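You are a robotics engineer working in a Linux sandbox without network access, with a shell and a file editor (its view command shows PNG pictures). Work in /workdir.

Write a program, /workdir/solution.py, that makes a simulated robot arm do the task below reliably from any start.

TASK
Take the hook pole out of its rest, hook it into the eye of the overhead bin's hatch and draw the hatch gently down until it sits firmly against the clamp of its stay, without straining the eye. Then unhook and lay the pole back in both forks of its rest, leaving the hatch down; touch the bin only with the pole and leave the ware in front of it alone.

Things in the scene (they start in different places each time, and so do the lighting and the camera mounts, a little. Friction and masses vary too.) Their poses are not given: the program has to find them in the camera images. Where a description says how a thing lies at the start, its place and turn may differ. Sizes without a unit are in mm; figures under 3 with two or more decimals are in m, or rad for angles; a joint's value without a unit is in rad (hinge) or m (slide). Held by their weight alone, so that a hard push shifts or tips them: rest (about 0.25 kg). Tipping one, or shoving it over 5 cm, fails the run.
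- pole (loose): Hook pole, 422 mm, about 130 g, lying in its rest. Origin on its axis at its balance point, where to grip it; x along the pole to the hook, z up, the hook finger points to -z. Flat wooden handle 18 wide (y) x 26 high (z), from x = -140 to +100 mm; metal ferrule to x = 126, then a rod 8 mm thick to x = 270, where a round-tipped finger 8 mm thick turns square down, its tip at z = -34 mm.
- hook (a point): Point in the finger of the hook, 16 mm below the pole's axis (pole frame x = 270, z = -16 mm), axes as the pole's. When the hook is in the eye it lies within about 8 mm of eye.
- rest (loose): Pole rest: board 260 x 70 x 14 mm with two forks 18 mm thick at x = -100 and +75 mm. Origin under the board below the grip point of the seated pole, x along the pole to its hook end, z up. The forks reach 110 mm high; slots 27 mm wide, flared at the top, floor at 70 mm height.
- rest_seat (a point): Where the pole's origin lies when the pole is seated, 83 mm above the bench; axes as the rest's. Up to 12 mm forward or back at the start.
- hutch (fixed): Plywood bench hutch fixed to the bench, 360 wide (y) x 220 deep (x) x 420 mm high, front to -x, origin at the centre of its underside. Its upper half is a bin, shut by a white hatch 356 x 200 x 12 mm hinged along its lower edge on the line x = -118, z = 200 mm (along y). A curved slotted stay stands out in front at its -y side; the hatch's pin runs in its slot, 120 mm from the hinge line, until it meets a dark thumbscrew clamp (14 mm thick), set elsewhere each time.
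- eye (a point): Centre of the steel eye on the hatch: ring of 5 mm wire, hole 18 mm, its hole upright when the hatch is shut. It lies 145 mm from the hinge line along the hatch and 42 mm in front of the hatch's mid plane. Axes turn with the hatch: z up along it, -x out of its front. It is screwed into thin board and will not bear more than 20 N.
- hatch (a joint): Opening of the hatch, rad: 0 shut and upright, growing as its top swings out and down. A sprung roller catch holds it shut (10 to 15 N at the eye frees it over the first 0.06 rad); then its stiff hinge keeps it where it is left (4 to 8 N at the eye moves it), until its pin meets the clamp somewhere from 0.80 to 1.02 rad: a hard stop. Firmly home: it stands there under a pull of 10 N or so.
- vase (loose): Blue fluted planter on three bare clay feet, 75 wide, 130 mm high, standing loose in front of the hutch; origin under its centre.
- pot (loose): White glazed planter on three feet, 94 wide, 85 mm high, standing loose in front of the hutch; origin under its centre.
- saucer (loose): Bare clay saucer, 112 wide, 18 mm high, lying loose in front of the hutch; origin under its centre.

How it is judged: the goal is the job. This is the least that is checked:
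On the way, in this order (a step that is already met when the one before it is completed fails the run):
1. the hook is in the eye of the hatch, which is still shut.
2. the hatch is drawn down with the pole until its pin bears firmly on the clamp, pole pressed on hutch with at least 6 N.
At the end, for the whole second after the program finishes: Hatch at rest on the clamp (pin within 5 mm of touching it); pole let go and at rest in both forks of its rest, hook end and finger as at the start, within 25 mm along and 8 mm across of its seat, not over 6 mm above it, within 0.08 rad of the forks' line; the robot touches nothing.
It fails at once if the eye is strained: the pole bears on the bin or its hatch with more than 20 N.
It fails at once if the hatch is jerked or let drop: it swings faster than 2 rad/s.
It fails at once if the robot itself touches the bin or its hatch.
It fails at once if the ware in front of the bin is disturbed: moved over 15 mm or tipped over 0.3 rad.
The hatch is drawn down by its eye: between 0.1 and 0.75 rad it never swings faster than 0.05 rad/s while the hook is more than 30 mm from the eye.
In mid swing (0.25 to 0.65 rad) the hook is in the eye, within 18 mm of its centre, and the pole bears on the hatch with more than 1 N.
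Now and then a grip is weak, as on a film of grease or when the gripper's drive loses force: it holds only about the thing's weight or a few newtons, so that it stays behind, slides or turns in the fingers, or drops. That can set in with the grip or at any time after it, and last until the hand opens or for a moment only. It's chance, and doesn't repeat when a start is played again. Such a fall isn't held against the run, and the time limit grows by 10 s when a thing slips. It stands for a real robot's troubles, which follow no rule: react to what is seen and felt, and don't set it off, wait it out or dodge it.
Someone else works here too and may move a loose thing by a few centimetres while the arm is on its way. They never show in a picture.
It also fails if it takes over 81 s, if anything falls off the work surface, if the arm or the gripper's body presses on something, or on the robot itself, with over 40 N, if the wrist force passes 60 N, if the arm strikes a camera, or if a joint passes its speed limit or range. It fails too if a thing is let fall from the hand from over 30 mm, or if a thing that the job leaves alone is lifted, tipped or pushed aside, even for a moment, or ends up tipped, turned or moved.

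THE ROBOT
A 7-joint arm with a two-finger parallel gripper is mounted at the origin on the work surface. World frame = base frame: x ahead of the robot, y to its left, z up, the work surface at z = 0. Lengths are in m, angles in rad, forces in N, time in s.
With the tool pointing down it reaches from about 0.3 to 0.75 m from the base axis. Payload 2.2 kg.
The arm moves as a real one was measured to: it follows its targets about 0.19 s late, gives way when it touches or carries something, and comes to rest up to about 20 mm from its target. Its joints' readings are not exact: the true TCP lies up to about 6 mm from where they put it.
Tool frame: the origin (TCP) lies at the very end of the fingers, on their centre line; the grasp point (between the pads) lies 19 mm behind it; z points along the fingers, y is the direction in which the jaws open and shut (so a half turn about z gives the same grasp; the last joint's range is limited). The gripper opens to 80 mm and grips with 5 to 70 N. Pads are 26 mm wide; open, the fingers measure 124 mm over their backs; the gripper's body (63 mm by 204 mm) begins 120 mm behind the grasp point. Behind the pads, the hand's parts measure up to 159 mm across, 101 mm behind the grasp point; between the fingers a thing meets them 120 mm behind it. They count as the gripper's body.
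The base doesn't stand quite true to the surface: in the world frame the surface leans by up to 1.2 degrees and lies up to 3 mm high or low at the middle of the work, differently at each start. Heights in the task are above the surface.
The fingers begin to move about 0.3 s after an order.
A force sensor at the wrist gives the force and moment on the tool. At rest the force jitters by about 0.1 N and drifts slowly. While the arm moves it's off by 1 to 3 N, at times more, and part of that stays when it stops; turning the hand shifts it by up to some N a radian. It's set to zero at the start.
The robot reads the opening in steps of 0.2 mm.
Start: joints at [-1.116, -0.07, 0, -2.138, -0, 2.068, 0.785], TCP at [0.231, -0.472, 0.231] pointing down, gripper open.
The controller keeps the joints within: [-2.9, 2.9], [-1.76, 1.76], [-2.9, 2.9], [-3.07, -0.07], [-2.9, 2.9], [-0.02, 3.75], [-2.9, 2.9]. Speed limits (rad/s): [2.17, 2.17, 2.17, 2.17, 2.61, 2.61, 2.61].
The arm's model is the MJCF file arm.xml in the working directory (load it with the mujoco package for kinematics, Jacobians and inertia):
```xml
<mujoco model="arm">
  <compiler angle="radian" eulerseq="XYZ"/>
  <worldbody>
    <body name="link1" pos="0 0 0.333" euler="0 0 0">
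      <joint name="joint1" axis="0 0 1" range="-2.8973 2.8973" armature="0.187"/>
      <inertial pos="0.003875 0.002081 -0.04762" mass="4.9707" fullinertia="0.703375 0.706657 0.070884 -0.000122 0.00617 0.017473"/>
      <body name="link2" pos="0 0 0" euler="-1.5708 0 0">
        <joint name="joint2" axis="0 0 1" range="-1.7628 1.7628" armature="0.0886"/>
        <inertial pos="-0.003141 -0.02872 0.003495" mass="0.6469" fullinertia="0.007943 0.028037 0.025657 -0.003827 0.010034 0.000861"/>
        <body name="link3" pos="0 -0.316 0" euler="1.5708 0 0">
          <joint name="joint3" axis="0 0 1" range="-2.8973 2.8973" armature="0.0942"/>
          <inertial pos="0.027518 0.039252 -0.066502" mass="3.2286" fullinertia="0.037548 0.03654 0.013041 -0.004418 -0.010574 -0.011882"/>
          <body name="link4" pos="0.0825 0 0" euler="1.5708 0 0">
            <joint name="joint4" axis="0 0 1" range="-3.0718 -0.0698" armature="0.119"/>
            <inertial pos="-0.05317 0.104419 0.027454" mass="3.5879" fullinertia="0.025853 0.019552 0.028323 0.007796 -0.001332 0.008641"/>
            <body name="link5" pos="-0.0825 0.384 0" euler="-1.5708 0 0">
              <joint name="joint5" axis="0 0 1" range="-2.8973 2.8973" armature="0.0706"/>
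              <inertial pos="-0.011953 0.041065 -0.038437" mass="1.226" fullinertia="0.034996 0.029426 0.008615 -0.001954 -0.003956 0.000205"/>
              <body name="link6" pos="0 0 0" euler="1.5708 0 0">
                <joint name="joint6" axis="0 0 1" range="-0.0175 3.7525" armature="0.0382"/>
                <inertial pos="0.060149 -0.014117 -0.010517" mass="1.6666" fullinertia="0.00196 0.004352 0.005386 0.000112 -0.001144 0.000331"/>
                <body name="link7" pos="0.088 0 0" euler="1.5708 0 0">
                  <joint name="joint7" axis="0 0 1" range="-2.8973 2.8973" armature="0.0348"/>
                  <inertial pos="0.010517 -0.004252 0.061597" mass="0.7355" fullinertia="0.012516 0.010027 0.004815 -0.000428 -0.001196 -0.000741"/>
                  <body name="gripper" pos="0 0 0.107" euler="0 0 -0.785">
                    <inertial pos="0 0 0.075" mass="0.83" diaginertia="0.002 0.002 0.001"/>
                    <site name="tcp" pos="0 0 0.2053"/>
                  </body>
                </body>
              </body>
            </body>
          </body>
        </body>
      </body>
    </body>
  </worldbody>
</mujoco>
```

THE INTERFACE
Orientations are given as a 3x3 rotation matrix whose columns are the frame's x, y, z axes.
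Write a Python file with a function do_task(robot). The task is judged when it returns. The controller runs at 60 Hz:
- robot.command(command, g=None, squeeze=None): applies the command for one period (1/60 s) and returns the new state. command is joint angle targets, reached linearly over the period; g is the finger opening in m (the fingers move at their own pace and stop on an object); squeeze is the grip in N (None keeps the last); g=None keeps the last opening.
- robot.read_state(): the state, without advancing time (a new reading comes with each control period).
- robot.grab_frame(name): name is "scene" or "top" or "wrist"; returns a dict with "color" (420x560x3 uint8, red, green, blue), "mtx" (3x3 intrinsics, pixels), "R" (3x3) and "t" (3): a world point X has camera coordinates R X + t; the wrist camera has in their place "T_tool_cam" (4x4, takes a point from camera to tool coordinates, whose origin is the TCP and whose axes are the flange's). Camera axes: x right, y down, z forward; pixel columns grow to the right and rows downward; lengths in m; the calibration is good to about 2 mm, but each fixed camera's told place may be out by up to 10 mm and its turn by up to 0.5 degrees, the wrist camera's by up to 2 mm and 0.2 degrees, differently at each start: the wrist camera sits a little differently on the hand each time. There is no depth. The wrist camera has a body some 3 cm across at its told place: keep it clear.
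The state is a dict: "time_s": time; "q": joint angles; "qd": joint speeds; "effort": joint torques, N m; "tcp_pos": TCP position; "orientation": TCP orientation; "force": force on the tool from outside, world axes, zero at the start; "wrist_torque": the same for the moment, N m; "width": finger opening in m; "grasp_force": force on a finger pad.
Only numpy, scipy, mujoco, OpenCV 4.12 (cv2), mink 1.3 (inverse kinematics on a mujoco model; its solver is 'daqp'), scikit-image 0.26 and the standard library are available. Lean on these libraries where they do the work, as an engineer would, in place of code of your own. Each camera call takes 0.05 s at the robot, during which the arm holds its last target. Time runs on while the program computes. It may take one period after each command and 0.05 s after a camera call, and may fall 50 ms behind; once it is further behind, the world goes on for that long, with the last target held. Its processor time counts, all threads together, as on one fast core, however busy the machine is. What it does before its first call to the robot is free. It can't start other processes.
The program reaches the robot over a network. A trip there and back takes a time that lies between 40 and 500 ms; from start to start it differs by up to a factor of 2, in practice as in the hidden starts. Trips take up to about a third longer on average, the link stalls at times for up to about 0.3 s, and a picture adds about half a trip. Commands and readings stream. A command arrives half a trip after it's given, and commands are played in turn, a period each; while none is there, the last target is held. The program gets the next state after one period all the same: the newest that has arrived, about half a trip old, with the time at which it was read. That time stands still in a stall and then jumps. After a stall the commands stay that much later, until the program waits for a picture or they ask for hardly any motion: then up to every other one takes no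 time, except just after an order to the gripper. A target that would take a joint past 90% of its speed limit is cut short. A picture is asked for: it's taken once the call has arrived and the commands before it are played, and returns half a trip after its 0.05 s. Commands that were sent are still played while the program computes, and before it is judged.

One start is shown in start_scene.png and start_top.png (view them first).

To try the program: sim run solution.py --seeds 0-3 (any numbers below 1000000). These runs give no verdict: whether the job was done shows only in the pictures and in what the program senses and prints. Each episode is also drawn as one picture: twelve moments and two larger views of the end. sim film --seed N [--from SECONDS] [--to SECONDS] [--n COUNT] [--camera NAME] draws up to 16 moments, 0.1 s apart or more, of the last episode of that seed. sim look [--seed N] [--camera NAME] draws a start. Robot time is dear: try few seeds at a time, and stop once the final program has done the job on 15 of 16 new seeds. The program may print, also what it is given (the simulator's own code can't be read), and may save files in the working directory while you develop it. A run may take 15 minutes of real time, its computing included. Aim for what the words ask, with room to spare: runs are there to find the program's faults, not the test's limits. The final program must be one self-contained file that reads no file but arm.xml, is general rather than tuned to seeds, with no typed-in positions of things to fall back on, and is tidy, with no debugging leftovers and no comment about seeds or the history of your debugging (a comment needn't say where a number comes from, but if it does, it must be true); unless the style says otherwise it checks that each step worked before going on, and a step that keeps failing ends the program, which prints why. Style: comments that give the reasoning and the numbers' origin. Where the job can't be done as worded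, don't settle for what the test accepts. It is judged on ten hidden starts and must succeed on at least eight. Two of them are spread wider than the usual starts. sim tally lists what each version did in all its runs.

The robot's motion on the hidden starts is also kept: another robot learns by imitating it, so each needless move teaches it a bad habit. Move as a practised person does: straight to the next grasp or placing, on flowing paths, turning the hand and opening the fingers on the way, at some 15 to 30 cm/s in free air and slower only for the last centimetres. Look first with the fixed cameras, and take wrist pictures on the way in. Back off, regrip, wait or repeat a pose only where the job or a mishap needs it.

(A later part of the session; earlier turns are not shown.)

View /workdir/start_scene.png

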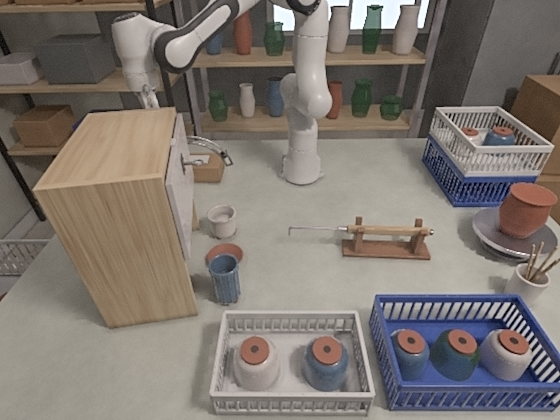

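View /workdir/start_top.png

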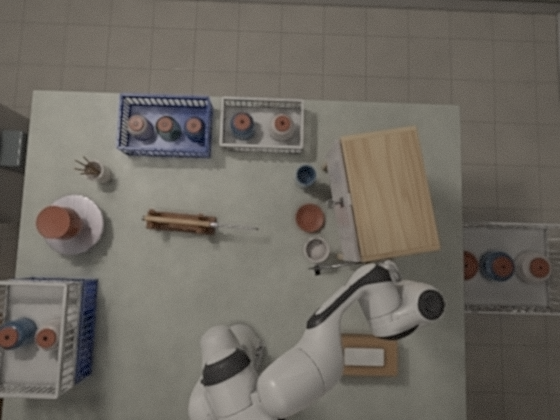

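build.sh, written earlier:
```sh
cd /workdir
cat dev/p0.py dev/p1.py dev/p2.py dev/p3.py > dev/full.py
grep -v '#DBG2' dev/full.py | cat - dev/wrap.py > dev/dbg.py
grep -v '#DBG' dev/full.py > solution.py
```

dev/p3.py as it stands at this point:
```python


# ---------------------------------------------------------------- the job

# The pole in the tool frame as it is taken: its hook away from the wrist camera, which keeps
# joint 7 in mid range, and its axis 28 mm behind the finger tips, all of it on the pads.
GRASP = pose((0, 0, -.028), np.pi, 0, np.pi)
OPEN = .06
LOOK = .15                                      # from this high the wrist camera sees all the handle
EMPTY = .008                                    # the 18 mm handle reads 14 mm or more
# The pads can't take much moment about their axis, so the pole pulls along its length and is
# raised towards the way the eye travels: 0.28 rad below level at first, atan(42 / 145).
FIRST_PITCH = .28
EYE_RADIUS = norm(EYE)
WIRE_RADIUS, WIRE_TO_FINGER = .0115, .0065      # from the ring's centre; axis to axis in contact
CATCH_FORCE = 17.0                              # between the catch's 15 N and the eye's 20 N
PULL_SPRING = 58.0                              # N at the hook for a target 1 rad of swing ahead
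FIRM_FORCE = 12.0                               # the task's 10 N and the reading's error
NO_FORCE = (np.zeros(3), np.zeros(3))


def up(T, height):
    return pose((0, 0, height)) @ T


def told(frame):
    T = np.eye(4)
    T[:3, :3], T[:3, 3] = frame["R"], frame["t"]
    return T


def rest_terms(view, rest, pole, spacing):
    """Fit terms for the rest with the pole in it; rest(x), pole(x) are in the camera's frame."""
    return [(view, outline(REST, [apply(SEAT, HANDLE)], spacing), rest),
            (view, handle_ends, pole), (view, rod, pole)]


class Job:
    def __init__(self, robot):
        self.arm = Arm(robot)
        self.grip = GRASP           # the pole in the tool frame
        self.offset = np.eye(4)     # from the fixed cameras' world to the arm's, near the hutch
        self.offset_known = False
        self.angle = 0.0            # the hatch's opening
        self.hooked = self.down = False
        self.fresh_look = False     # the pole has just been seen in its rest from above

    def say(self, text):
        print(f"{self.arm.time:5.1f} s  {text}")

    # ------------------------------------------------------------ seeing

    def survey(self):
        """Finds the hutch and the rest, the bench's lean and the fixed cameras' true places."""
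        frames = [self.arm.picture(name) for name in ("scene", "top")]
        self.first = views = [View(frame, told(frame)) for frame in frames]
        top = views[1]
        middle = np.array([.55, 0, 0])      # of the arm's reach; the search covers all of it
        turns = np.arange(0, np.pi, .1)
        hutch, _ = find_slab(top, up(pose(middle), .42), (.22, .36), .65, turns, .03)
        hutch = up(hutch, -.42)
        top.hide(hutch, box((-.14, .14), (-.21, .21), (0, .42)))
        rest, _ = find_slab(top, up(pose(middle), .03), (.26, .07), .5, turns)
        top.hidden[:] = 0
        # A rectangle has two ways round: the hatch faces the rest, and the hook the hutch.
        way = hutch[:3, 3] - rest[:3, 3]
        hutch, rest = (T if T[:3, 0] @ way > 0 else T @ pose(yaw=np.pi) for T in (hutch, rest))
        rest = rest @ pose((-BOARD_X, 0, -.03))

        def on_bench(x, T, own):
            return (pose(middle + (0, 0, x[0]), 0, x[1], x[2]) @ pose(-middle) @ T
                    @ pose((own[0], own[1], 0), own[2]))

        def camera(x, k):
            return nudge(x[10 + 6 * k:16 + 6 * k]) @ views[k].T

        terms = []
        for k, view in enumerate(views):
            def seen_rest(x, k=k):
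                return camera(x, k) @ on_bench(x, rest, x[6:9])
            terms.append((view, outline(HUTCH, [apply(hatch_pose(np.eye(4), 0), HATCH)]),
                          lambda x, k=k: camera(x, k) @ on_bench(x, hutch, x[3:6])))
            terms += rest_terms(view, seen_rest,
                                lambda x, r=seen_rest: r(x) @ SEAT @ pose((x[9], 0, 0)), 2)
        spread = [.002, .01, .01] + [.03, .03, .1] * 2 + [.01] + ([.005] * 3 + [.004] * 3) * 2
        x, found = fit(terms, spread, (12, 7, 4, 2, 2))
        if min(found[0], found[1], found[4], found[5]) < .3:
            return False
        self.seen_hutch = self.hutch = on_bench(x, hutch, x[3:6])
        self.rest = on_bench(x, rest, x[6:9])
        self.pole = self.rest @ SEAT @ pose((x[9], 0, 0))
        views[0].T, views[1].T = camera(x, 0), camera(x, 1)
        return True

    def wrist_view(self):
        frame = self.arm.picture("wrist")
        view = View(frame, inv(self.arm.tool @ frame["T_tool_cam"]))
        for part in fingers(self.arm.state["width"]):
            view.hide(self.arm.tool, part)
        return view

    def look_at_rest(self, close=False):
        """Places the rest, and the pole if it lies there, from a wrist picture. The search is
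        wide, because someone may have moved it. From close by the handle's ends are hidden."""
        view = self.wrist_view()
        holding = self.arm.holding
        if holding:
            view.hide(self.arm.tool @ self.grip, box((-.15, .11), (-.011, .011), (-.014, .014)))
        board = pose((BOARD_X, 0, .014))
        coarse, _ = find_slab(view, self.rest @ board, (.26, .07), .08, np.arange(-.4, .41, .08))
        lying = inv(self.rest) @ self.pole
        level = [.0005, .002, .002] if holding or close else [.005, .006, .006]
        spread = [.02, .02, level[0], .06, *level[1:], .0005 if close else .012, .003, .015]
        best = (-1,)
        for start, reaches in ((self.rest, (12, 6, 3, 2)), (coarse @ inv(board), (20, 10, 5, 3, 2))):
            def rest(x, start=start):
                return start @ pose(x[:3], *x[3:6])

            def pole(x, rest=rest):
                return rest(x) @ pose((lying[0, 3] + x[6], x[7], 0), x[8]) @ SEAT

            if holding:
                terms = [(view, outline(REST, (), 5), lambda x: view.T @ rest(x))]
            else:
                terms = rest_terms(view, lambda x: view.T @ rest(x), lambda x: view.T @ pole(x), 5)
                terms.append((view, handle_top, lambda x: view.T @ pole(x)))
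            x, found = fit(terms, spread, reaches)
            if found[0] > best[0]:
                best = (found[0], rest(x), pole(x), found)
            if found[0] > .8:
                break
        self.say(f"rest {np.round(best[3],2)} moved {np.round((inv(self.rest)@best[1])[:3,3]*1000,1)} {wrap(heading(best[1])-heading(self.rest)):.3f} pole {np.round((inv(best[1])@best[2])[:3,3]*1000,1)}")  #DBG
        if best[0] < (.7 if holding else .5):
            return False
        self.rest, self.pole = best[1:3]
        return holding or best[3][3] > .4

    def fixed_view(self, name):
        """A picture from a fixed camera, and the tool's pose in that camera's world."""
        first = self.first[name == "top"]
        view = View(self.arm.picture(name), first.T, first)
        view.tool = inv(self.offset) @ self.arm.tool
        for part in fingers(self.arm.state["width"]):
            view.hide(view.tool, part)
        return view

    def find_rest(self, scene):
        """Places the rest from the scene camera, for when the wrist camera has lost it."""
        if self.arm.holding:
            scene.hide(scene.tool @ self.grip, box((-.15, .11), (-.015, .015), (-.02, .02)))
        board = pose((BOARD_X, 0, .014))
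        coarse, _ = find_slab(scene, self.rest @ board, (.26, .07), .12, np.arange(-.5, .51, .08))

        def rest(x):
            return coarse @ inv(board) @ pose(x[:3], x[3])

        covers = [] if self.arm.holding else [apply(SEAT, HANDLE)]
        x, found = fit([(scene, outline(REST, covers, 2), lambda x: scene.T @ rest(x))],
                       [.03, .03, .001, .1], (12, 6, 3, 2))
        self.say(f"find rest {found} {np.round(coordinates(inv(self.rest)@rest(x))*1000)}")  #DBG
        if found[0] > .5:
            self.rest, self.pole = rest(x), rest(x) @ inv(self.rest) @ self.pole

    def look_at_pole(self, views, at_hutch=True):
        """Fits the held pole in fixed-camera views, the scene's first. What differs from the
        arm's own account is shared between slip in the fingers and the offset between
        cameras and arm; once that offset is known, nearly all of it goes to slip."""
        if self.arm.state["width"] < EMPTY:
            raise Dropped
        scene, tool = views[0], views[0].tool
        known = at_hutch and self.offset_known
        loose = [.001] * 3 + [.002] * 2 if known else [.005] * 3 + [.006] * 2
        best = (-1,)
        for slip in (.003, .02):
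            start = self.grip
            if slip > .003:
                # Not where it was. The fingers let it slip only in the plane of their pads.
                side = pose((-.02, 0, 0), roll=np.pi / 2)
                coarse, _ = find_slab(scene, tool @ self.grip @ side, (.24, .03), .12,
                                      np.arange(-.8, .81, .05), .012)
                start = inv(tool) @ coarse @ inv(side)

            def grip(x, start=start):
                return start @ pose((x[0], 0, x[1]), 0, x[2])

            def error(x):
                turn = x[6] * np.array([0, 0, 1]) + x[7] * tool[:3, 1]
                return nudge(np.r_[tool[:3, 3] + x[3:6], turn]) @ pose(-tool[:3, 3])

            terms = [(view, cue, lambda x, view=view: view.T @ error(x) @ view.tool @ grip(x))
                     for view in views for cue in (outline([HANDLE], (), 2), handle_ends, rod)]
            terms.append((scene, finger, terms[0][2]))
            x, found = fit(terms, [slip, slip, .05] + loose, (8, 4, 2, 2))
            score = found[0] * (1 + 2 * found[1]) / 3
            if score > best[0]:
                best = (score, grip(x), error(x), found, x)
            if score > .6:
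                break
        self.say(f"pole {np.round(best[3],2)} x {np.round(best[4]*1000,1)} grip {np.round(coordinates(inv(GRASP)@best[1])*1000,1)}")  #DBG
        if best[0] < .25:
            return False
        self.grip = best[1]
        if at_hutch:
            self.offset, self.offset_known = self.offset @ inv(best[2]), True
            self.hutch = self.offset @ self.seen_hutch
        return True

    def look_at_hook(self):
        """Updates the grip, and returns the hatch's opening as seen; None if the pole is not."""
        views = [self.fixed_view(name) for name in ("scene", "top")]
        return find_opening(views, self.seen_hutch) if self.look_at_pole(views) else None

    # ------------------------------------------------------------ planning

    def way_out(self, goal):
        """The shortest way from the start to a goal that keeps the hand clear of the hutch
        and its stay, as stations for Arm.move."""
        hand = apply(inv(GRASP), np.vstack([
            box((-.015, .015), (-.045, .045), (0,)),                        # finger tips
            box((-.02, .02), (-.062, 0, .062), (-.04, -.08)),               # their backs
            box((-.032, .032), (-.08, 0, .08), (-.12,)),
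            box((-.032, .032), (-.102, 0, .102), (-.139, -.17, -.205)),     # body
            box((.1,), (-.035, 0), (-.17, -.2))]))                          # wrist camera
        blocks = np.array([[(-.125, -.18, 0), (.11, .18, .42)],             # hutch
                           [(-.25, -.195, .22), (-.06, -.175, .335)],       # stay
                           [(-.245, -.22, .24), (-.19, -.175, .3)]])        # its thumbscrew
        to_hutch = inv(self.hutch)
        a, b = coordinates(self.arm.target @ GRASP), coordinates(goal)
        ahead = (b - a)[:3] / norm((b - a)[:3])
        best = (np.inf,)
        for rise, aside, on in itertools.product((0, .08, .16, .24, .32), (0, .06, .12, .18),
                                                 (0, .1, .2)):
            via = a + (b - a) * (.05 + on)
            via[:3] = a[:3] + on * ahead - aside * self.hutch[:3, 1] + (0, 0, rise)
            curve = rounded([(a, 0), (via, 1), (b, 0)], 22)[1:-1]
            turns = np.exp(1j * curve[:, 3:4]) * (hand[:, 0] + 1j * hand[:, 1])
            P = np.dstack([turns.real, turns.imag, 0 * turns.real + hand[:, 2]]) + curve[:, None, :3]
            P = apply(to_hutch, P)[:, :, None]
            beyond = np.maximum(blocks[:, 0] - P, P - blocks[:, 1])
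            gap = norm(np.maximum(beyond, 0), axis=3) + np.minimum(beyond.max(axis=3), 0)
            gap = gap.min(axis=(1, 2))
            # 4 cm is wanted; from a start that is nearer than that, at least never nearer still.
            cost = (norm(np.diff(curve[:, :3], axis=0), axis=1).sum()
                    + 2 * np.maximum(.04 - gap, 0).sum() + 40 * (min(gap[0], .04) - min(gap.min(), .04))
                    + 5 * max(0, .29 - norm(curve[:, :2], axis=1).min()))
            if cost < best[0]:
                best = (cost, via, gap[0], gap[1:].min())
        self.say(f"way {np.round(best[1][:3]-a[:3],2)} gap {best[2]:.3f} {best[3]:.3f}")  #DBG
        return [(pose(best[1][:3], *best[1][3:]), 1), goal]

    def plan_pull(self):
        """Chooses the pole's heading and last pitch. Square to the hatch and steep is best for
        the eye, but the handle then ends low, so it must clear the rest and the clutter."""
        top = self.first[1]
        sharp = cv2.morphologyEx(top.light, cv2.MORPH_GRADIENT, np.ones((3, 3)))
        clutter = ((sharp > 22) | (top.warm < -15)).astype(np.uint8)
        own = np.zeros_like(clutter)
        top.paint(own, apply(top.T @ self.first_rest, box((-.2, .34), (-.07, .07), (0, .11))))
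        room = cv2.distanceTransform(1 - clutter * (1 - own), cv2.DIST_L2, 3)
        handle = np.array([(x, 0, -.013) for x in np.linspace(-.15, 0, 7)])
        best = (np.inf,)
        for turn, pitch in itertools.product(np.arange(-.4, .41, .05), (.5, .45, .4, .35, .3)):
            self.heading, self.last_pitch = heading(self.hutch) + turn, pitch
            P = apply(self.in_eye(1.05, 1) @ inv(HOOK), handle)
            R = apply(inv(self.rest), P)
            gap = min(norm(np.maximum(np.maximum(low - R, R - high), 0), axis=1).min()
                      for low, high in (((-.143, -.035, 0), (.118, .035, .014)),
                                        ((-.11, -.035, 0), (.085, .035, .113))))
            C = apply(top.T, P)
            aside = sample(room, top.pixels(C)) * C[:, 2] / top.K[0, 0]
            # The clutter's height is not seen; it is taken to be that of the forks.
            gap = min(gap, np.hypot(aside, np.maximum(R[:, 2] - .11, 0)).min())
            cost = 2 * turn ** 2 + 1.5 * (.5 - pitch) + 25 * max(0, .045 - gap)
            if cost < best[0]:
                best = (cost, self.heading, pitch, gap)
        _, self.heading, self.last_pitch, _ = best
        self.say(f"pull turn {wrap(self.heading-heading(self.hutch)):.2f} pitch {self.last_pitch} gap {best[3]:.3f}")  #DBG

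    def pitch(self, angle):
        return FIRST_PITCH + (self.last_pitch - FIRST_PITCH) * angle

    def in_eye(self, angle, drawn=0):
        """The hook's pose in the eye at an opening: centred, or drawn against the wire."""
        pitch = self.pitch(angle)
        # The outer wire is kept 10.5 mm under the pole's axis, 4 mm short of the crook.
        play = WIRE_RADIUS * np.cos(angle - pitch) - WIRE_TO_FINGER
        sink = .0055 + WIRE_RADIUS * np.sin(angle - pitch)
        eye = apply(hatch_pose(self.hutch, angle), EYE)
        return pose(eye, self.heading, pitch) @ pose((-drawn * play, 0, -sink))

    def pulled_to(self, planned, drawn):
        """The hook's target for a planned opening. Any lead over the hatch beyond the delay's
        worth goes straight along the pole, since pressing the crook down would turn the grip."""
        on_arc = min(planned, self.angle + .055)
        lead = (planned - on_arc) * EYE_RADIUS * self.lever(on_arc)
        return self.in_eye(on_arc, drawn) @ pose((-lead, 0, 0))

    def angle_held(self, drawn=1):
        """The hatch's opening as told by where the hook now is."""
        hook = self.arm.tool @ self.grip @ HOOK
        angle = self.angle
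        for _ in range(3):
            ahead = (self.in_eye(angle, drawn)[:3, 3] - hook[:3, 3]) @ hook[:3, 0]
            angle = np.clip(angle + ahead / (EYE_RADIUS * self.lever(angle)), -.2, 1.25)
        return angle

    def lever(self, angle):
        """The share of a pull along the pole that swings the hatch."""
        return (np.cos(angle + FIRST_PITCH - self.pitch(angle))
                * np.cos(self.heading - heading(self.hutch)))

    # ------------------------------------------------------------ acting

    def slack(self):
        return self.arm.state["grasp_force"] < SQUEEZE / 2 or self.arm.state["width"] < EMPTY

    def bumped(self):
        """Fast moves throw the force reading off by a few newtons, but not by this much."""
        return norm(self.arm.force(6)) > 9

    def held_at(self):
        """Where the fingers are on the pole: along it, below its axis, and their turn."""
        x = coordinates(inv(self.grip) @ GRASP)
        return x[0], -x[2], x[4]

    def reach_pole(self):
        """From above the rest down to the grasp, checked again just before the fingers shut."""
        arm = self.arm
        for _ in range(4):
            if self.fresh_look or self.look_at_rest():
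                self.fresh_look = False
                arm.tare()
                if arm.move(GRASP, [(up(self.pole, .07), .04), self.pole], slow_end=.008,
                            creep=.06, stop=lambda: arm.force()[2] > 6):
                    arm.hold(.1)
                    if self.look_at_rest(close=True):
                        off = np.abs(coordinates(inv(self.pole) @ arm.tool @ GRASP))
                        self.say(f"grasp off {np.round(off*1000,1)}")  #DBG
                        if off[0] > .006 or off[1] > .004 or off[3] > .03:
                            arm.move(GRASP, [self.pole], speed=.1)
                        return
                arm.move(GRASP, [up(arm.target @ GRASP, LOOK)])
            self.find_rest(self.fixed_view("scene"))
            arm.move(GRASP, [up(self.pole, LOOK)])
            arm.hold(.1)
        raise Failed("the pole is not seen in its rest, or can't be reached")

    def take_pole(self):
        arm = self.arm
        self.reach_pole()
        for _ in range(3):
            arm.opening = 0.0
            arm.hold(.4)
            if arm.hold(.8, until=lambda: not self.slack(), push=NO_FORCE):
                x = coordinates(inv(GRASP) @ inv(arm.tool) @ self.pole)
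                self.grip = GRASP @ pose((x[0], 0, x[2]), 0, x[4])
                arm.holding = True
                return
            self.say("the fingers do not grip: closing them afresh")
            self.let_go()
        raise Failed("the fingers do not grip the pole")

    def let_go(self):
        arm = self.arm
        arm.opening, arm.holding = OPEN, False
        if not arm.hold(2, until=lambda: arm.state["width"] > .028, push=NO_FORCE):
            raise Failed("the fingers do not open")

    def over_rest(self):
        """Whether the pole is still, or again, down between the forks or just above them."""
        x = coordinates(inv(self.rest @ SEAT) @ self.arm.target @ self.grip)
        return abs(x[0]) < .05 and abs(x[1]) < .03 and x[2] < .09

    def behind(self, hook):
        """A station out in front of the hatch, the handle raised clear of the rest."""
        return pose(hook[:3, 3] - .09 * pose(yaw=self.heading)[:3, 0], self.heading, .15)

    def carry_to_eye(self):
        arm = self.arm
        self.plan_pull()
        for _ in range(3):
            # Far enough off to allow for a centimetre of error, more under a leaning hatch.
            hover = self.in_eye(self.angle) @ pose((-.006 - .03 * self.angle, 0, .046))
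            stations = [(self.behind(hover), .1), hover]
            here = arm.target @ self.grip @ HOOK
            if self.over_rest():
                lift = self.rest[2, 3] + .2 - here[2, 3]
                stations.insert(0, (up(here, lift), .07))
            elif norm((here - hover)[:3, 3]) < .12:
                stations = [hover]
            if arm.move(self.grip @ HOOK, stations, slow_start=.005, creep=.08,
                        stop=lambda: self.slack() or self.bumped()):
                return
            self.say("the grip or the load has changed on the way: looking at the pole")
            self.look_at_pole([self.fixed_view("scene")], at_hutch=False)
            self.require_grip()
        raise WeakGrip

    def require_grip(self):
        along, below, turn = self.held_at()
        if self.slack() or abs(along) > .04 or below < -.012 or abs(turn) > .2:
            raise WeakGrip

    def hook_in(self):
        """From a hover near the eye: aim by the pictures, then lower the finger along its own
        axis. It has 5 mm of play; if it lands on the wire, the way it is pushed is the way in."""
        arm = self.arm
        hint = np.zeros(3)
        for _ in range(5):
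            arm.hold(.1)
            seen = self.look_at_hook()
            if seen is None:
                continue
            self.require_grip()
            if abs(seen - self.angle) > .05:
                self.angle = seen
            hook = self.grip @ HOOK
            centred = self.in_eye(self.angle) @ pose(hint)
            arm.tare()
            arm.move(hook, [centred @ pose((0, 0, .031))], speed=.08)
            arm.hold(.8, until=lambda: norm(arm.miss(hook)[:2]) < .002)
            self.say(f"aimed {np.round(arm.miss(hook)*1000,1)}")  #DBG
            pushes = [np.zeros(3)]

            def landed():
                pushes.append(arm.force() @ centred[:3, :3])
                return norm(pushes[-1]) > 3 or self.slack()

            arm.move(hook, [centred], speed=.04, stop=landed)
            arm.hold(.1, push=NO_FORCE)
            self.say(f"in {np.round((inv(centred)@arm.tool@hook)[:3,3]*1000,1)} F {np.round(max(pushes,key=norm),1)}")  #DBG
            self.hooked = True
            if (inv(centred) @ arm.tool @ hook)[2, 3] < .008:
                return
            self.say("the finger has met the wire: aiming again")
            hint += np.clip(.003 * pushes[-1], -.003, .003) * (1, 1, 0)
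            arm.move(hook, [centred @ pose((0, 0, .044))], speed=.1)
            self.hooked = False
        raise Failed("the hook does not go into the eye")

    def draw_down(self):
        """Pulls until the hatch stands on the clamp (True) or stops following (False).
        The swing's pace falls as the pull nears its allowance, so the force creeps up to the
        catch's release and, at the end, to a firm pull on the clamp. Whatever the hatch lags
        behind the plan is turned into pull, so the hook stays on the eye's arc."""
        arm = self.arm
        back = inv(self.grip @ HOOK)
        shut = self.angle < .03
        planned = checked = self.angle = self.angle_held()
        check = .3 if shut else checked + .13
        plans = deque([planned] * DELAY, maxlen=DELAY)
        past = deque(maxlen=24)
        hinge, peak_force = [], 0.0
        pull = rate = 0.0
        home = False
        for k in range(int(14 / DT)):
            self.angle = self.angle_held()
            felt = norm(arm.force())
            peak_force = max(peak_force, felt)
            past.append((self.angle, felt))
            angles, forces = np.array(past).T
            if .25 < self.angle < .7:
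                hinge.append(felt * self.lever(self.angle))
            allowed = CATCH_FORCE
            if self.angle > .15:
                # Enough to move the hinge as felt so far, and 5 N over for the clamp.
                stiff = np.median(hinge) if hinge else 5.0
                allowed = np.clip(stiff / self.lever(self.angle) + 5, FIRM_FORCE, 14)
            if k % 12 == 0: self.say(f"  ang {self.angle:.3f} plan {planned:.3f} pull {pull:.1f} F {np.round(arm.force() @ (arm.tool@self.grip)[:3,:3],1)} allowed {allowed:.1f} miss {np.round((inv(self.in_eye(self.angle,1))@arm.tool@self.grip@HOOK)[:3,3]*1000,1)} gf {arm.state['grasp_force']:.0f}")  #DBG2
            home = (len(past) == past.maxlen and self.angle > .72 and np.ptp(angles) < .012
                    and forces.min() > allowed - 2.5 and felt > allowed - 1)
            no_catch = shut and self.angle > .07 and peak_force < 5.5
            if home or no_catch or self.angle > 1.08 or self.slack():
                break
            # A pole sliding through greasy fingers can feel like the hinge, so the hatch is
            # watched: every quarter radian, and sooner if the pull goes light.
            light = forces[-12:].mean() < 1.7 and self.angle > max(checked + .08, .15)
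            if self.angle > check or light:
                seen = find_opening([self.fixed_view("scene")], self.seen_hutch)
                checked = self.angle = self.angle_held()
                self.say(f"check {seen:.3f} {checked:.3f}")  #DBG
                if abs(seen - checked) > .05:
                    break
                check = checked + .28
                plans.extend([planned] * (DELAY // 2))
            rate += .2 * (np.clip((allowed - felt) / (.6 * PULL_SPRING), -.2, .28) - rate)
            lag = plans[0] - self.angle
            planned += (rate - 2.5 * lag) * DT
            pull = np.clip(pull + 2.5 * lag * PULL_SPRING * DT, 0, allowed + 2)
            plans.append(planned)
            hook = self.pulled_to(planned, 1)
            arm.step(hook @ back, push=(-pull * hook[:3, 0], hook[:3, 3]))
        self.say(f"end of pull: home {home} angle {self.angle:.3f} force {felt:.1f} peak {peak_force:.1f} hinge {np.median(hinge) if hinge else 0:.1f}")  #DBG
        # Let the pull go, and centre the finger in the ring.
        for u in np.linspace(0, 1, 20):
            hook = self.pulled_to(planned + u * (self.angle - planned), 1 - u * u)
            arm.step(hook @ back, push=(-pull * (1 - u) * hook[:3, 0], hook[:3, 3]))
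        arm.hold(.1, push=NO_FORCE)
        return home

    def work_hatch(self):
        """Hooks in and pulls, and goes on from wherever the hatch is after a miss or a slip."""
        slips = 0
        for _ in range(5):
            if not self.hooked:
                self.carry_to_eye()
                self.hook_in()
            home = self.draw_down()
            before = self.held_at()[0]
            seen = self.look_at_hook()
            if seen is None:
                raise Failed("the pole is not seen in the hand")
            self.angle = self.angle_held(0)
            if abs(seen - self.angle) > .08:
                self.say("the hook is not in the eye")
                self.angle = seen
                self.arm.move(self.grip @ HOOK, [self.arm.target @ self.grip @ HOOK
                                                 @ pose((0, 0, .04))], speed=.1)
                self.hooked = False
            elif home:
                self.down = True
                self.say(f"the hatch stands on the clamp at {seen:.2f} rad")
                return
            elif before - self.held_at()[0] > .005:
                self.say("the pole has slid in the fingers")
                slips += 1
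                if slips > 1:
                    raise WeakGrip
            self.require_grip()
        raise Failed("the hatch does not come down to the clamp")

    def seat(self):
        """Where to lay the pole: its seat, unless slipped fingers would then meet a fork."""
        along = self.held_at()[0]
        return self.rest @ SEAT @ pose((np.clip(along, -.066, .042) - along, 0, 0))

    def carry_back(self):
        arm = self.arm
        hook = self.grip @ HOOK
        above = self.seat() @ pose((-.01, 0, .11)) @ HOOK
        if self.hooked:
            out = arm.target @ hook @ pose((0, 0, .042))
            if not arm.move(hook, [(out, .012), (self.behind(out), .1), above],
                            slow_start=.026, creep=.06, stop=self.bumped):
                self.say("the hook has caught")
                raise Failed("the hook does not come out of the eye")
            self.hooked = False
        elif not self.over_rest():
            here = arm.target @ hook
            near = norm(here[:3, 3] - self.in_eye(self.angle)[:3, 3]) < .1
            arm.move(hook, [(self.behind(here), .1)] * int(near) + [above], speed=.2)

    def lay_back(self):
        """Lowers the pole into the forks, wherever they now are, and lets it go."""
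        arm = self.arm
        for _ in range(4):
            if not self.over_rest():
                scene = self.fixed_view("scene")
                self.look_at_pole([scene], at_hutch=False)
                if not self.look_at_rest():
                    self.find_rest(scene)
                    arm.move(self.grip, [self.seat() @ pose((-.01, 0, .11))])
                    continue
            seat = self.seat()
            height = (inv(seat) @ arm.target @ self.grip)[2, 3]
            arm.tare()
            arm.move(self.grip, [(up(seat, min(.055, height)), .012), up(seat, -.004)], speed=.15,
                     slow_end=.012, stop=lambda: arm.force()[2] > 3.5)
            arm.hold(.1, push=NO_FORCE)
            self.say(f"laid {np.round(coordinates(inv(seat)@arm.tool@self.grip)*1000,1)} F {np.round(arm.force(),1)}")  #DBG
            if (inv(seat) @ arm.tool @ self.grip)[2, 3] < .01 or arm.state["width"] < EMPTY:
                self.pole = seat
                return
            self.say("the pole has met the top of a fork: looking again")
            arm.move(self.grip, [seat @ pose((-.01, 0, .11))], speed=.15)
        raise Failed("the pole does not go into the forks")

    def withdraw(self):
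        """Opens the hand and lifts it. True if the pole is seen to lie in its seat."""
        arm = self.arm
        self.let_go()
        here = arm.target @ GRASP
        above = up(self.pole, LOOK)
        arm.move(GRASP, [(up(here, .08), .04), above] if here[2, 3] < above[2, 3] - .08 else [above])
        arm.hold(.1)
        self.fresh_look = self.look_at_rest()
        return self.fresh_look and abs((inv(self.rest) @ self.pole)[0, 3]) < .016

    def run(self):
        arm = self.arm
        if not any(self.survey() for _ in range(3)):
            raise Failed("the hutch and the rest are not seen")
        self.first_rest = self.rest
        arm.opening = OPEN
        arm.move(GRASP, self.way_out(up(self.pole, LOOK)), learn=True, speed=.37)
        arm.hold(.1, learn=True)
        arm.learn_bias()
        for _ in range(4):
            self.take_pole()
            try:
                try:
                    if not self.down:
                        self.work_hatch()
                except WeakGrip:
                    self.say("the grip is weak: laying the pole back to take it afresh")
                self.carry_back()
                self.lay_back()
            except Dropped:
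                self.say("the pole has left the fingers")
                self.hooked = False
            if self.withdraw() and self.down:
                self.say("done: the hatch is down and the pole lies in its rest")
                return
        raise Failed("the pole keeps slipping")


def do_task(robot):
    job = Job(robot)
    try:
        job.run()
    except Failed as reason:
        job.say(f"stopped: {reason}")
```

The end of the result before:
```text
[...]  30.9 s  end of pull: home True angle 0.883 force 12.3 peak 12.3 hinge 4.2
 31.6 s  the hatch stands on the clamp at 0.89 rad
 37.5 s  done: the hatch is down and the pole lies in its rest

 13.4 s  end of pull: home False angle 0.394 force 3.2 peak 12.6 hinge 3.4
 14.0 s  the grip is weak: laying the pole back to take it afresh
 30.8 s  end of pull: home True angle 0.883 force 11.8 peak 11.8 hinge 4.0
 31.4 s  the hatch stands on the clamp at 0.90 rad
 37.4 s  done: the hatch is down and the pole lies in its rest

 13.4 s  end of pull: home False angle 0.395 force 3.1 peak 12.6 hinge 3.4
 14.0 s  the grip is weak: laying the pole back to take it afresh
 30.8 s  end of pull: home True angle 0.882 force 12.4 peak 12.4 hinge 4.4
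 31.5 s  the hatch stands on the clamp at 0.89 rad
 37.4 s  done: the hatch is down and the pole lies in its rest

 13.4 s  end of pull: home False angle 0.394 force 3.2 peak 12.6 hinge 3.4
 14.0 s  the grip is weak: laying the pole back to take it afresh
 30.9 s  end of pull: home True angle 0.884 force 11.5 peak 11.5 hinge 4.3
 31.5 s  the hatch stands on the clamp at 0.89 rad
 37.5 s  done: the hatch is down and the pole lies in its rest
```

```bash
cd /workdir; python - <<'E'
s=open('dev/p3.py').read()
s=s.replace('''        """Places the rest from the scene camera, for when the wrist camera has lost it."""''','''        """Follows the rest with the scene camera, which sees all of it but less exactly than
        the wrist camera. True if it has been moved."""''')
s=s.replace('''        if found[0] > .5:
            self.rest, self.pole = rest(x), rest(x) @ inv(self.rest) @ self.pole
''','''        moved = found[0] > .5 and norm((rest(x) - self.rest)[:2, 3]) > .02
        if moved:
            self.rest, self.pole = rest(x), rest(x) @ inv(self.rest) @ self.pole
        return moved
''')
s=s.replace('''                if not self.look_at_rest():
                    self.find_rest(scene)
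                    arm.move''','''                if self.find_rest(scene) or not self.look_at_rest():
                    arm.move''')
s=s.replace("self.rest @ SEAT @ pose((np.clip","self.rest @ SEAT @ pose((np.clip").replace("pose((-.01, 0, .11))","OVER_SEAT")
s=s.replace("EMPTY = .008","OVER_SEAT = pose((-.015, 0, .115))              # from here it sees the rest's end past the held pole\nEMPTY = .008")
a=s.index('        lying = inv(self.rest)'); b=s.index('    def fixed_view')
s=s[:a]+'''        level = [.0005, .002, .002] if holding or close else [.005, .006, .006]
        best = (-1,)
        for start in (coarse @ inv(board), self.rest)[::-1 if holding or close else 1]:
            def rest(x, start=start):
                return start @ pose(x[:3], *x[3:6])

            covers = [] if holding else [apply(inv(self.rest) @ self.pole, HANDLE)]
            x, (found,) = fit([(view, outline(REST, covers, 5), lambda x: view.T @ rest(x))],
                              [.02, .02, level[0], .06, *level[1:]], (20, 10, 5, 3, 2))
            best = max(best, (found, rest(x)), key=lambda option: option[0])
            if found > .8:
                break
        self.say(f"rest {best[0]:.2f} moved {np.round(coordinates(inv(self.rest)@best[1])[:4]*1000,1)}")  #DBG
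        if best[0] < (.7 if holding else .55):
            return False
        along = (inv(self.rest) @ self.pole)[0, 3]
        self.rest = best[1]

        def pole(x):
            return self.rest @ pose((along + x[0], x[1], 0), x[2]) @ SEAT

        self.pole = pole(np.zeros(3))
        if holding:
            return True
        x, (sides, ends, _) = fit([(view, cue, lambda x: view.T @ pole(x))
                                   for cue in (handle_top, handle_ends, rod)],
                                  [1e-4 if close else .02, .003, .015], (6, 3, 2))
        if not close and ends < 1:
            # Its ends are not where expected: look for them all along the forks.
            shifts = np.arange(-.06, .061, .002)
            cues = [handle_ends(view, view.T @ pole(x + (d, 0, 0)), 2) for d in shifts]
            fits = [weight @ np.exp(-(offset / 3) ** 2) for _, _, offset, weight in cues]
            x[0] += shifts[np.argmax(fits)]
            ends = max(fits) / 8
        self.pole = pole(x)
        self.say(f"  lying {sides:.2f} {ends:.2f} {np.round(coordinates(inv(self.rest@SEAT)@self.pole)[:4]*1000,1)}")  #DBG
        return sides > .3 and (close or ends > .3)

'''+s[b:]
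s=s.replace('''def rest_terms(view, rest, pole, spacing):
    """Fit terms for the rest with the pole in it; rest(x), pole(x) are in the camera's frame."""
    return [(view, outline(REST, [apply(SEAT, HANDLE)], spacing), rest),
            (view, handle_ends, pole), (view, rod, pole)]


''','')
a=s.index('        terms = []\n        for k, view'); b=s.index('        spread = [.002')
s=s[:a]+'''        shapes = [(outline(HUTCH, [apply(hatch_pose(np.eye(4), 0), HATCH)]),
                   lambda x: on_bench(x, hutch, x[3:6])),
                  (outline(REST, [apply(SEAT, HANDLE)], 2), lambda x: on_bench(x, rest, x[6:9]))]
        shapes += [(cue, lambda x: on_bench(x, rest, x[6:9]) @ SEAT @ pose((x[9], 0, 0)))
                   for cue in (handle_ends, rod)]
        terms = [(view, cue, lambda x, k=k, place=place: camera(x, k) @ place(x))
                 for k, view in enumerate(views) for cue, place in shapes]
'''+s[b:]
open('dev/p3.py','w').write(s)
E
sh dev/build.sh; export OMP_NUM_THREADS=1; python dev/mysim.py "[(20+i,dict(mover=(t,d))) for i,(t,d) in enumerate([(2,(.03,.02)),(3,(-.04,0)),(2,(0,.045)),(4.4,(.03,0)),(4.4,(.012,.02)),(4.4,(0,-.03)),(12,(.04,0)),(12,(-.04,0)),(12,(0,.045)),(12,(0,-.04)),(20,(-.02,.03))])]" 1 | grep -E "^[0-9]|met|stopped|Error"
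```

```bash
cd /workdir; sim run dev/dbg.py --seeds 2-7
```

```text
20 {'mover': (2, (0.03, 0.02))} OK  t 26.7 catch 13.5 hinge 5.8 stop 1.02 end 1.02 peak 14.9 firm 14.9 w 0.83 touch 0 knock 0.0 eye 0.7 mid 7.0 pole [-1. -0. -0. -4. -0. -0.] rest moved 0 tip 0.00
21 {'mover': (3, (-0.04, 0))} OK  t 27.5 catch 14.8 hinge 6.7 stop 0.82 end 0.82 peak 15.5 firm 14.3 w 0.62 touch 0 knock 0.0 eye 0.9 mid 7.6 pole [ 0.  1. -0. -1. -0. -0.] rest moved 0 tip 0.00
22 {'mover': (2, (0, 0.045))} OK  t 28.8 catch 10.3 hinge 6.2 stop 0.98 end 0.98 peak 14.6 firm 14.6 w 0.57 touch 0 knock 0.0 eye 0.4 mid 7.6 pole [ 9.  1. -0. -1. -0. -0.] rest moved 0 tip 0.00
23 {'mover': (4.4, (0.03, 0))} OK  t 29.7 catch 13.6 hinge 5.9 stop 0.85 end 0.85 peak 14.1 firm 13.1 w 0.68 touch 0 knock 0.0 eye 0.7 mid 7.0 pole [ 1.  0. -0.  0. -0.  0.] rest moved 0 tip 0.00
24 {'mover': (4.4, (0.012, 0.02))} OK  t 30.2 catch 13.7 hinge 7.3 stop 0.82 end 0.82 peak 14.2 firm 13.6 w 0.73 touch 0 knock 0.0 eye 1.1 mid 7.5 pole [ 1.  2. -0.  0. -0. -0.] rest moved 0 tip 0.00
25 {'mover': (4.4, (0, -0.03))} OK  t 26.2 catch 10.6 hinge 4.9 stop 0.97 end 0.97 peak 14.0 firm 14.0 w 0.70 touch 0 knock 0.0 eye 0.5 mid 8.0 pole [ 0.  1. -0. -2. -0. -0.] rest moved 0 tip 0.00
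26 {'mover': (12, (0.04, 0))} OK  t 26.5 catch 12.8 hinge 4.7 stop 0.84 end 0.84 peak 13.4 firm 13.4 w 0.90 touch 0 knock 0.0 eye 0.9 mid 7.7 pole [-1.  2. -0.  0. -0. -0.] rest moved 0 tip 0.00
27 {'mover': (12, (-0.04, 0))} OK  t 27.5 catch 11.5 hinge 7.8 stop 0.84 end 0.84 peak 14.8 firm 14.8 w 0.48 touch 0 knock 0.0 eye 1.0 mid 7.0 pole [-3.  2. -0. -1. -0. -0.] rest moved 0 tip 0.00
28 {'mover': (12, (0, 0.045))} OK  t 28.9 catch 12.7 hinge 7.1 stop 1.01 end 1.01 peak 13.0 firm 13.0 w 0.66 touch 0 knock 0.0 eye 0.3 mid 7.3 pole [ 0.  1. -0.  1. -0.  0.] rest moved 0 tip 0.00
29 {'mover': (12, (0, -0.04))} OK  t 25.4 catch 10.1 hinge 5.0 stop 0.88 end 0.88 peak 13.1 firm 13.1 w 0.69 touch 0 knock 0.0 eye 1.3 mid 6.7 pole [ 0.  3. -0.  1. -0. -0.] rest moved 0 tip 0.00
30 {'mover': (20, (-0.02, 0.03))} OK  t 26.6 catch 12.0 hinge 6.4 stop 0.82 end 0.82 peak 14.4 firm 14.4 w 0.72 touch 0 knock 0.0 eye 0.5 mid 7.1 pole [-3.  1. -0. -3. -0. -0.] rest moved 0 tip 0.00
```

```text
seed 2: ran (27.77 s, 0.25 s of it while the program computed)
  peaks (forces smoothed over 0.04 s; joint_speed as a share of its limit): {'wrist_N': 13.05, 'joint_speed': 0.47}
  printed:
      0.4 s  way [-0.17 -0.06  0.32] gap 0.007 0.011
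      5.0 s  rest 0.97 moved [10.6  8.7  1.7 -2.3]
      5.0 s    lying 0.48 1.00 [-7.6  0.5  0.  -3.6]
      6.5 s  rest 0.98 moved [-2.  -1.9 -0.6  3.4]
      6.5 s    lying 0.53 0.00 [-7.6 -0.3  0.  -4.7]
      6.5 s  grasp off [2.1 3.1 2.8 4.5 2.1 0.3]
      7.3 s  pull turn 0.00 pitch 0.5 gap 0.184
     10.2 s  pole [0.95 1.   1.   0.38 0.5  1.   0.  ] x [ -2.    0.2 -10.5  -1.4   5.3  -0.8   0.7  -0.1] grip [ -4.4   0.   -0.4   0.  -10.    0. ]
       opening 0.056 1.24 0.97
     10.8 s  aimed [-1.3 -0.9 -0.6]
     11.8 s  in [0.2 0.1 0.4] F [ 0.4 -0.1 -0.9]
       opening 0.32 6.88 4.23
     13.8 s  check 0.320 0.335
       opening 0.632 5.72 3.36
     15.2 s  check 0.632 0.657
       opening 1.04 5.23 4.88
     16.6 s  check 1.040 0.977
     16.6 s  end of pull: home False angle 0.977 force 3.3 peak 8.9 hinge 3.2
     17.4 s  pole [0.96 1.   0.67 0.48 0.5  1.   0.  ] x [ 0.8  1.4 -3.7 -0.5 -0.2  0.2  0.1  0. ] grip [ -3.6   0.    1.    0.  -13.7   0. ]
       opening 1.04 3.7 3.58
     19.2 s  end of pull: home True angle 0.977 force 11.2 peak 11.2 hinge 0.0
     20.0 s  pole [0.97 1.   0.67 0.46 0.5  0.67 0.  ] x [-0.4  0.2  3.2 -0.4 -0.1 -0.  -0.3 -0. ] grip [ -4.   -0.    1.2   0.  -10.6   0. ]
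       opening 1.048 3.87 3.61
     20.0 s  the hatch stands on the clamp at 1.05 rad
     22.5 s  pole [0.97 1.   1.   1.  ] x [ 0.1  0.2 -1.2  0.4 -0.4  0.6 -1.   0. ] grip [ -3.9  -0.    1.4   0.  -11.7   0. ]
     22.5 s  find rest [0.9902912621359223] [-8. -5. -0. -7. -0. -0.]
     22.7 s  rest 1.00 moved [ 1.3  1.9 -0.2  0.7]
     24.3 s  laid [-0.9  1.6  2.3 -1.1 -3.9  5. ] F [-0.8 -0.2  3.1]
     26.4 s  rest 0.95 moved [ 0.6  0.   0.4 -6.4]
     26.4 s    lying 0.46 0.89 [ 2.   3.2  0.  11. ]
     26.4 s  done: the hatch is down and the pole lies in its rest
    /workdir/data/run_224034639.pkl
seed 3: ran (25.62 s, 0.25 s of it while the program computed)
  peaks (forces smoothed over 0.04 s; joint_speed as a share of its limit): {'wrist_N': 12.55, 'joint_speed': 0.41}
  printed:
      0.3 s  way [-0.18  0.01  0.32] gap -0.005 -0.001
      4.8 s  rest 0.94 moved [ 2.5 11.6  2.4 -0.2]
      4.8 s    lying 0.89 0.82 [-10.4   0.8  -0.   -4.6]
      6.3 s  rest 0.88 moved [-2.5 -1.3  0.7  1.4]
      6.3 s    lying 0.59 0.00 [-10.4   1.   -0.   -0.3]
      6.3 s  grasp off [1.9 1.1 2.1 6.9 1.1 2.3]
      7.1 s  pull turn 0.40 pitch 0.5 gap 0.039
     10.0 s  pole [0.97 1.   1.   0.42 0.5  1.   1.  ] x [-0.4 -0.2 -4.5 -3.1 -0.1 -0.9  2.9 -0. ] grip [-2.6  0.  -0.1  0.  -5.9  0. ]
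       opening 0.712 0.8 0.8
     10.5 s  aimed [-1.6 -0.8  0.8]
     11.6 s  in [0.2 0.6 2. ] F [ 0.1 -0.8 -0.8]
       opening 0.32 7.24 4.32
     13.7 s  check 0.320 0.365
       opening 0.68 5.73 3.31
     15.5 s  check 0.680 0.714
     17.4 s  end of pull: home True angle 0.854 force 12.3 peak 12.3 hinge 2.9
     18.2 s  pole [0.93 1.   0.67 0.5  0.5  1.   0.  ] x [  2.4  -0.6 -12.9  -0.8  -0.6   0.1  -0.4   0. ] grip [ -0.2   0.   -0.7   0.  -18.8   0. ]
       opening 0.816 4.72 3.08
     18.2 s  the hatch stands on the clamp at 0.82 rad
     20.6 s  pole [0.97 1.   1.   1.  ] x [ 0.5 -0.1  9.7 -1.7 -1.6 -0.3 -0.5 -0.1] grip [ 0.3  0.  -0.8  0.  -9.1  0. ]
     20.6 s  find rest [0.9903846153846154] [ 2. -8. -0. -4.  0. -0.]
     20.7 s  rest 0.85 moved [ 1.7  2.7 -0.1 14.1]
     22.2 s  laid [-0.3  0.6 -0.2  0.3 -2.2  2.1] F [-1.1 -0.9  3.8]
     24.2 s  rest 0.81 moved [  0.6  -1.6  -0.  -15.4]
     24.2 s    lying 0.89 0.87 [ 1.6  4.3  0.  11.2]
     24.2 s  done: the hatch is down and the pole lies in its rest
    /workdir/data/run_224030591.pkl
seed 4: ran (25.07 s, 0.3 s of it while the program computed)
  peaks (forces smoothed over 0.04 s; joint_speed as a share of its limit): {'wrist_N': 14.12, 'joint_speed': 0.46}
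  printed:
      0.2 s  way [-0.18 -0.03  0.24] gap 0.015 0.018
      4.9 s  rest 0.97 moved [ 5.4  8.7 -0.1  5.8]
      4.9 s    lying 0.67 1.00 [-10.2  -1.4   0.    9.1]
      6.3 s  rest 0.98 moved [-1.9 -1.5  0.5  1.1]
      6.3 s    lying 0.82 0.00 [-10.2   0.4  -0.    4.4]
      6.3 s  grasp off [1.8 0.  1.6 3.1 0.5 2. ]
      7.1 s  pull turn 0.00 pitch 0.5 gap 0.061
      9.9 s  pole [0.76 0.5  1.   0.39 0.5  0.67 1.  ] x [ -1.6  -0.2 -14.5  -5.6   3.2  -1.7  -2.6   0. ] grip [ -3.8   0.    0.4   0.  -15.6   0. ]
       opening 0.056 1.91 1.28
     10.5 s  aimed [-1.1 -0.1  1.5]
     11.6 s  in [0.1 0.2 0.6] F [ 0.4  0.1 -1. ]
       opening 0.336 7.96 3.81
     13.5 s  check 0.336 0.353
       opening 0.656 4.5 2.57
     14.8 s  check 0.656 0.664
     16.9 s  end of pull: home True angle 0.888 force 12.6 peak 12.6 hinge 2.6
     17.7 s  pole [0.74 1.   1.   0.48 0.5  1.   0.  ] x [ 1.4  0.9 10.6 -1.1 -0.3  0.2 -0.5  0. ] grip [-2.5 -0.   1.3  0.  -5.   0. ]
       opening 0.896 3.8 3.11
     17.7 s  the hatch stands on the clamp at 0.90 rad
     20.0 s  pole [0.94 1.   1.   1.  ] x [ 0.6  0.3 -8.4  0.9 -1.6  0.9 -1.9  0.2] grip [ -1.8   0.    1.6   0.  -13.4   0. ]
     20.0 s  find rest [1.0] [-3. -7. -0. -8. -0. -0.]
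     20.1 s  rest 1.00 moved [ 1.6  1.2 -0.1 -0.9]
     21.8 s  laid [-1.1  1.3  1.3  0.1 -3.3  4.8] F [-0.5 -0.1  2.6]
     23.7 s  rest 0.94 moved [ 0.7  0.   0.5 -2.7]
     23.7 s    lying 0.85 1.00 [0.1 1.5 0.  0.2]
     23.7 s  done: the hatch is down and the pole lies in its rest
    /workdir/data/run_224025409.pkl
seed 5: ran (25.09 s, 0.28 s of it while the program computed)
  peaks (forces smoothed over 0.04 s; joint_speed as a share of its limit): {'wrist_N': 13.74, 'joint_speed': 0.43}
  printed:
      0.5 s  way [-0.1   0.23 -0.01] gap 0.021 0.025
      4.4 s  rest 0.97 moved [-0.3  6.8  1.8  0.1]
      4.4 s    lying 0.50 0.81 [13.   0.3  0.   0.1]
      5.8 s  rest 0.78 moved [-1.9 -2.3 -0.1 -1.2]
      5.8 s    lying 0.59 0.00 [13.   1.   0.   2.4]
      5.8 s  grasp off [1.6 1.9 2.4 2.3 1.5 1.8]
      6.7 s  pull turn 0.15 pitch 0.5 gap 0.058
      9.7 s  pole [0.98 1.   1.   0.41 0.   0.67 1.  ] x [ -1.2  -0.2 -15.7  -0.5   3.2  -1.4   1.3   0.1] grip [ -3.3  -0.   -0.7   0.  -16.2   0. ]
       opening 0.04 1.44 1.25
     10.3 s  aimed [-2.  -0.3 -0.5]
     11.3 s  in [0.4 0.1 1.1] F [ 0.6 -0.  -1.4]
       opening 0.328 6.8 3.81
     13.2 s  check 0.328 0.354
       opening 0.664 7.33 3.79
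     14.7 s  check 0.664 0.686
       opening 0.784 6.34 3.64
     15.3 s  check 0.784 0.798
     16.6 s  end of pull: home True angle 0.820 force 11.5 peak 11.5 hinge 2.5
     17.4 s  pole [0.92 1.   1.   0.44 0.5  1.   1.  ] x [ 0.3 -2.   2.7 -1.1 -0.  -0.2 -0.7 -0. ] grip [ -3.   -0.   -2.7   0.  -13.5   0. ]
       opening 0.808 5.43 3.38
     17.4 s  the hatch stands on the clamp at 0.81 rad
     20.0 s  pole [0.76 1.   1.   1.  ] x [ 0.5 -0.5 10.6 -1.2 -1.  -1.4  0.3 -0.1] grip [-2.5 -0.  -3.2  0.  -2.9  0. ]
     20.0 s  find rest [0.98989898989899] [ 2. -3. -0. -4. -0. -0.]
     20.2 s  rest 1.00 moved [ 1.3  2.5 -0.1  5.3]
     21.7 s  laid [-0.2  1.1  0.9 -1.8 -1.8  3. ] F [-0.6 -0.3  2.3]
     23.7 s  rest 0.92 moved [ 0.6 -0.3  0.9 -8.5]
     23.7 s    lying 0.61 0.87 [-1.3  3.2  0.  10.9]
     23.7 s  done: the hatch is down and the pole lies in its rest
    /workdir/data/run_224026861.pkl
seed 6: ran (26.14 s, 0.26 s of it while the program computed)
  peaks (forces smoothed over 0.04 s; joint_speed as a share of its limit): {'wrist_N': 12.01, 'joint_speed': 0.45}
  printed:
      0.3 s  way [-0.18 -0.    0.16] gap 0.002 0.006
      4.8 s  rest 0.96 moved [ 2.1  7.8  4.6 -4.9]
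      4.8 s    lying 0.74 1.00 [-9.3 -1.3  0.   9.5]
      6.2 s  rest 0.98 moved [-2.1 -1.5 -0.5  1.3]
      6.2 s    lying 0.50 0.00 [-9.3 -1.   0.  -0.6]
      6.2 s  grasp off [ 0.3  0.8  1.9 13.7  2.3  1.5]
      7.0 s  pull turn 0.20 pitch 0.5 gap 0.058
      9.8 s  pole [0.75 1.   1.   0.4  0.   1.   1.  ] x [ -0.4  -1.3 -17.5  -1.   -0.2  -3.9   0.    0.2] grip [ -2.    0.   -2.6   0.  -15.7   0. ]
       opening 0.072 1.54 1.18
     10.3 s  aimed [-1.7 -0.6  0.5]
     11.4 s  in [0.4 0.9 2.4] F [ 0.7  0.  -1. ]
       opening 0.328 8.48 4.45
     13.5 s  check 0.328 0.370
       opening 0.664 3.98 2.48
     15.2 s  check 0.664 0.686
       opening 0.96 4.8 3.71
     16.5 s  check 0.960 0.999
     18.0 s  end of pull: home True angle 1.059 force 12.2 peak 12.2 hinge 3.2
     18.8 s  pole [0.94 1.   1.   0.5  0.5  1.   0.  ] x [ 1.9  0.5  9.8 -0.4 -0.2  0.2  0.1  0. ] grip [-0.1  0.  -2.1  0.  -5.9  0. ]
       opening 1.032 3.84 3.21
     18.8 s  the hatch stands on the clamp at 1.03 rad
     21.2 s  pole [0.84 1.   1.   1.  ] x [  0.4   0.1 -11.2  -2.3  -1.4   0.3   1.1   0.2] grip [  0.4   0.   -2.    0.  -17.1   0. ]
     21.2 s  find rest [0.9797979797979798] [ 3. -3. -0.  7. -0. -0.]
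     21.4 s  rest 1.00 moved [ 1.2  1.3 -0.1  0.1]
     22.9 s  laid [-0.6  0.9  0.1  0.5 -2.4  3.5] F [-0.5 -0.   1.8]
     24.7 s  rest 0.94 moved [ 0.5 -0.2  0.7 -2.6]
     24.7 s    lying 0.96 1.00 [0.6 1.7 0.  1.4]
     24.7 s  done: the hatch is down and the pole lies in its rest
    /workdir/data/run_224075529.pkl
seed 7: ran (31.61 s, 0.23 s of it while the program computed)
  peaks (forces smoothed over 0.04 s; joint_speed as a share of its limit): {'wrist_N': 13.95, 'joint_speed': 0.4}
  printed:
      0.3 s  way [-0.17  0.06 -0.  ] gap 0.014 0.018
      4.6 s  rest 0.90 moved [ 8.4 10.   4.4  1.6]
      4.6 s    lying 0.96 0.82 [-1.5  1.4  0.   3.6]
      6.0 s  rest 0.78 moved [-2.6 -1.4  0.1  1. ]
      6.0 s    lying 0.82 0.00 [-1.5  1.6  0.   6.9]
      6.0 s  grasp off [2.9 1.9 2.2 5.  0.9 1.3]
      6.9 s  pull turn 0.30 pitch 0.5 gap 0.022
      7.4 s  the grip or the load has changed on the way: looking at the pole
      7.5 s  pole [0.5 0.5 0.  0. ] x [ 7.7  2.5 13.1 -0.7 -0.6  0.1 -0.1 -0.2] grip [ -22.2    0.  -117.9    0.    13.8    0. ]
      7.5 s  the grip is weak: laying the pole back to take it afresh
      9.1 s  laid [-0.5 -1.1 -7.9  3.9  1.8 -2.4] F [ 0.   0.3 -1. ]
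     10.6 s  rest 0.91 moved [ 2.9  1.3  0.2 -4.4]
     10.6 s    lying 0.91 0.82 [18.9 -2.6  0.   4.5]
     12.3 s  rest 0.59 moved [-2.7 -1.5 -0.1  1.6]
     12.3 s    lying 0.32 0.00 [18.9 -2.1  0.  -9.8]
     12.3 s  grasp off [ 3.   0.1  2.9 12.5  0.3  2.5]
     13.2 s  pull turn 0.30 pitch 0.5 gap 0.022
     15.9 s  pole [1.   1.   1.   0.38 0.5  1.   1.  ] x [-2.2 -0.9 -5.1 -6.   5.2 -3.9  2.3 -0.2] grip [-5.1  0.  -0.7  0.  -5.3  0. ]
       opening 0.696 0.76 0.65
     16.5 s  aimed [-1.9 -0.7  1.8]
     17.6 s  in [0.1 0.2 0. ] F [ 1.1  0.5 -0.4]
       opening 0.328 5.54 3.02
     19.5 s  check 0.328 0.348
       opening 0.656 5.44 3.07
     21.1 s  check 0.656 0.680
     23.3 s  end of pull: home True angle 0.870 force 12.8 peak 12.8 hinge 3.2
     24.2 s  pole [0.62 1.   1.   0.5  0.5  0.67 1.  ] x [  2.1  -0.1 -11.3  -1.1  -0.2   0.1  -0.2   0. ] grip [ -3.1   0.   -0.8   0.  -16.5   0. ]
       opening 0.856 4.23 2.62
     24.2 s  the hatch stands on the clamp at 0.86 rad
     26.4 s  pole [0.97 1.   1.   1.  ] x [ 0.2 -0.2 11.8  0.3 -0.5 -0.5 -0.8 -0.2] grip [-2.9  0.  -0.9  0.  -4.7  0. ]
     26.4 s  find rest [0.9908256880733946] [-3. -6. -0. -7.  0. -0.]
     26.6 s  rest 0.95 moved [ 1.3  3.1 -0.  14.4]
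     28.1 s  laid [ 0.1  0.4 -1.  -0.8 -0.7  1.6] F [-0.8 -0.3  1.5]
     30.2 s  rest 0.94 moved [  1.2  -1.6   0.2 -16.4]
     30.2 s    lying 0.91 1.00 [-0.6  4.5  0.  17. ]
     30.2 s  done: the hatch is down and the pole lies in its rest
    /workdir/data/run_224088098.pkl
seed 2 drawn, picture: /workdir/pics/film_21_2.png
seed 3 drawn, picture: /workdir/pics/film_21_3.png
seed 4 drawn, picture: /workdir/pics/film_21_4.png
seed 5 drawn, picture: /workdir/pics/film_21_5.png
seed 6 drawn, picture: /workdir/pics/film_21_6.png
seed 7 drawn, picture: /workdir/pics/film_21_7.png
6 run
```

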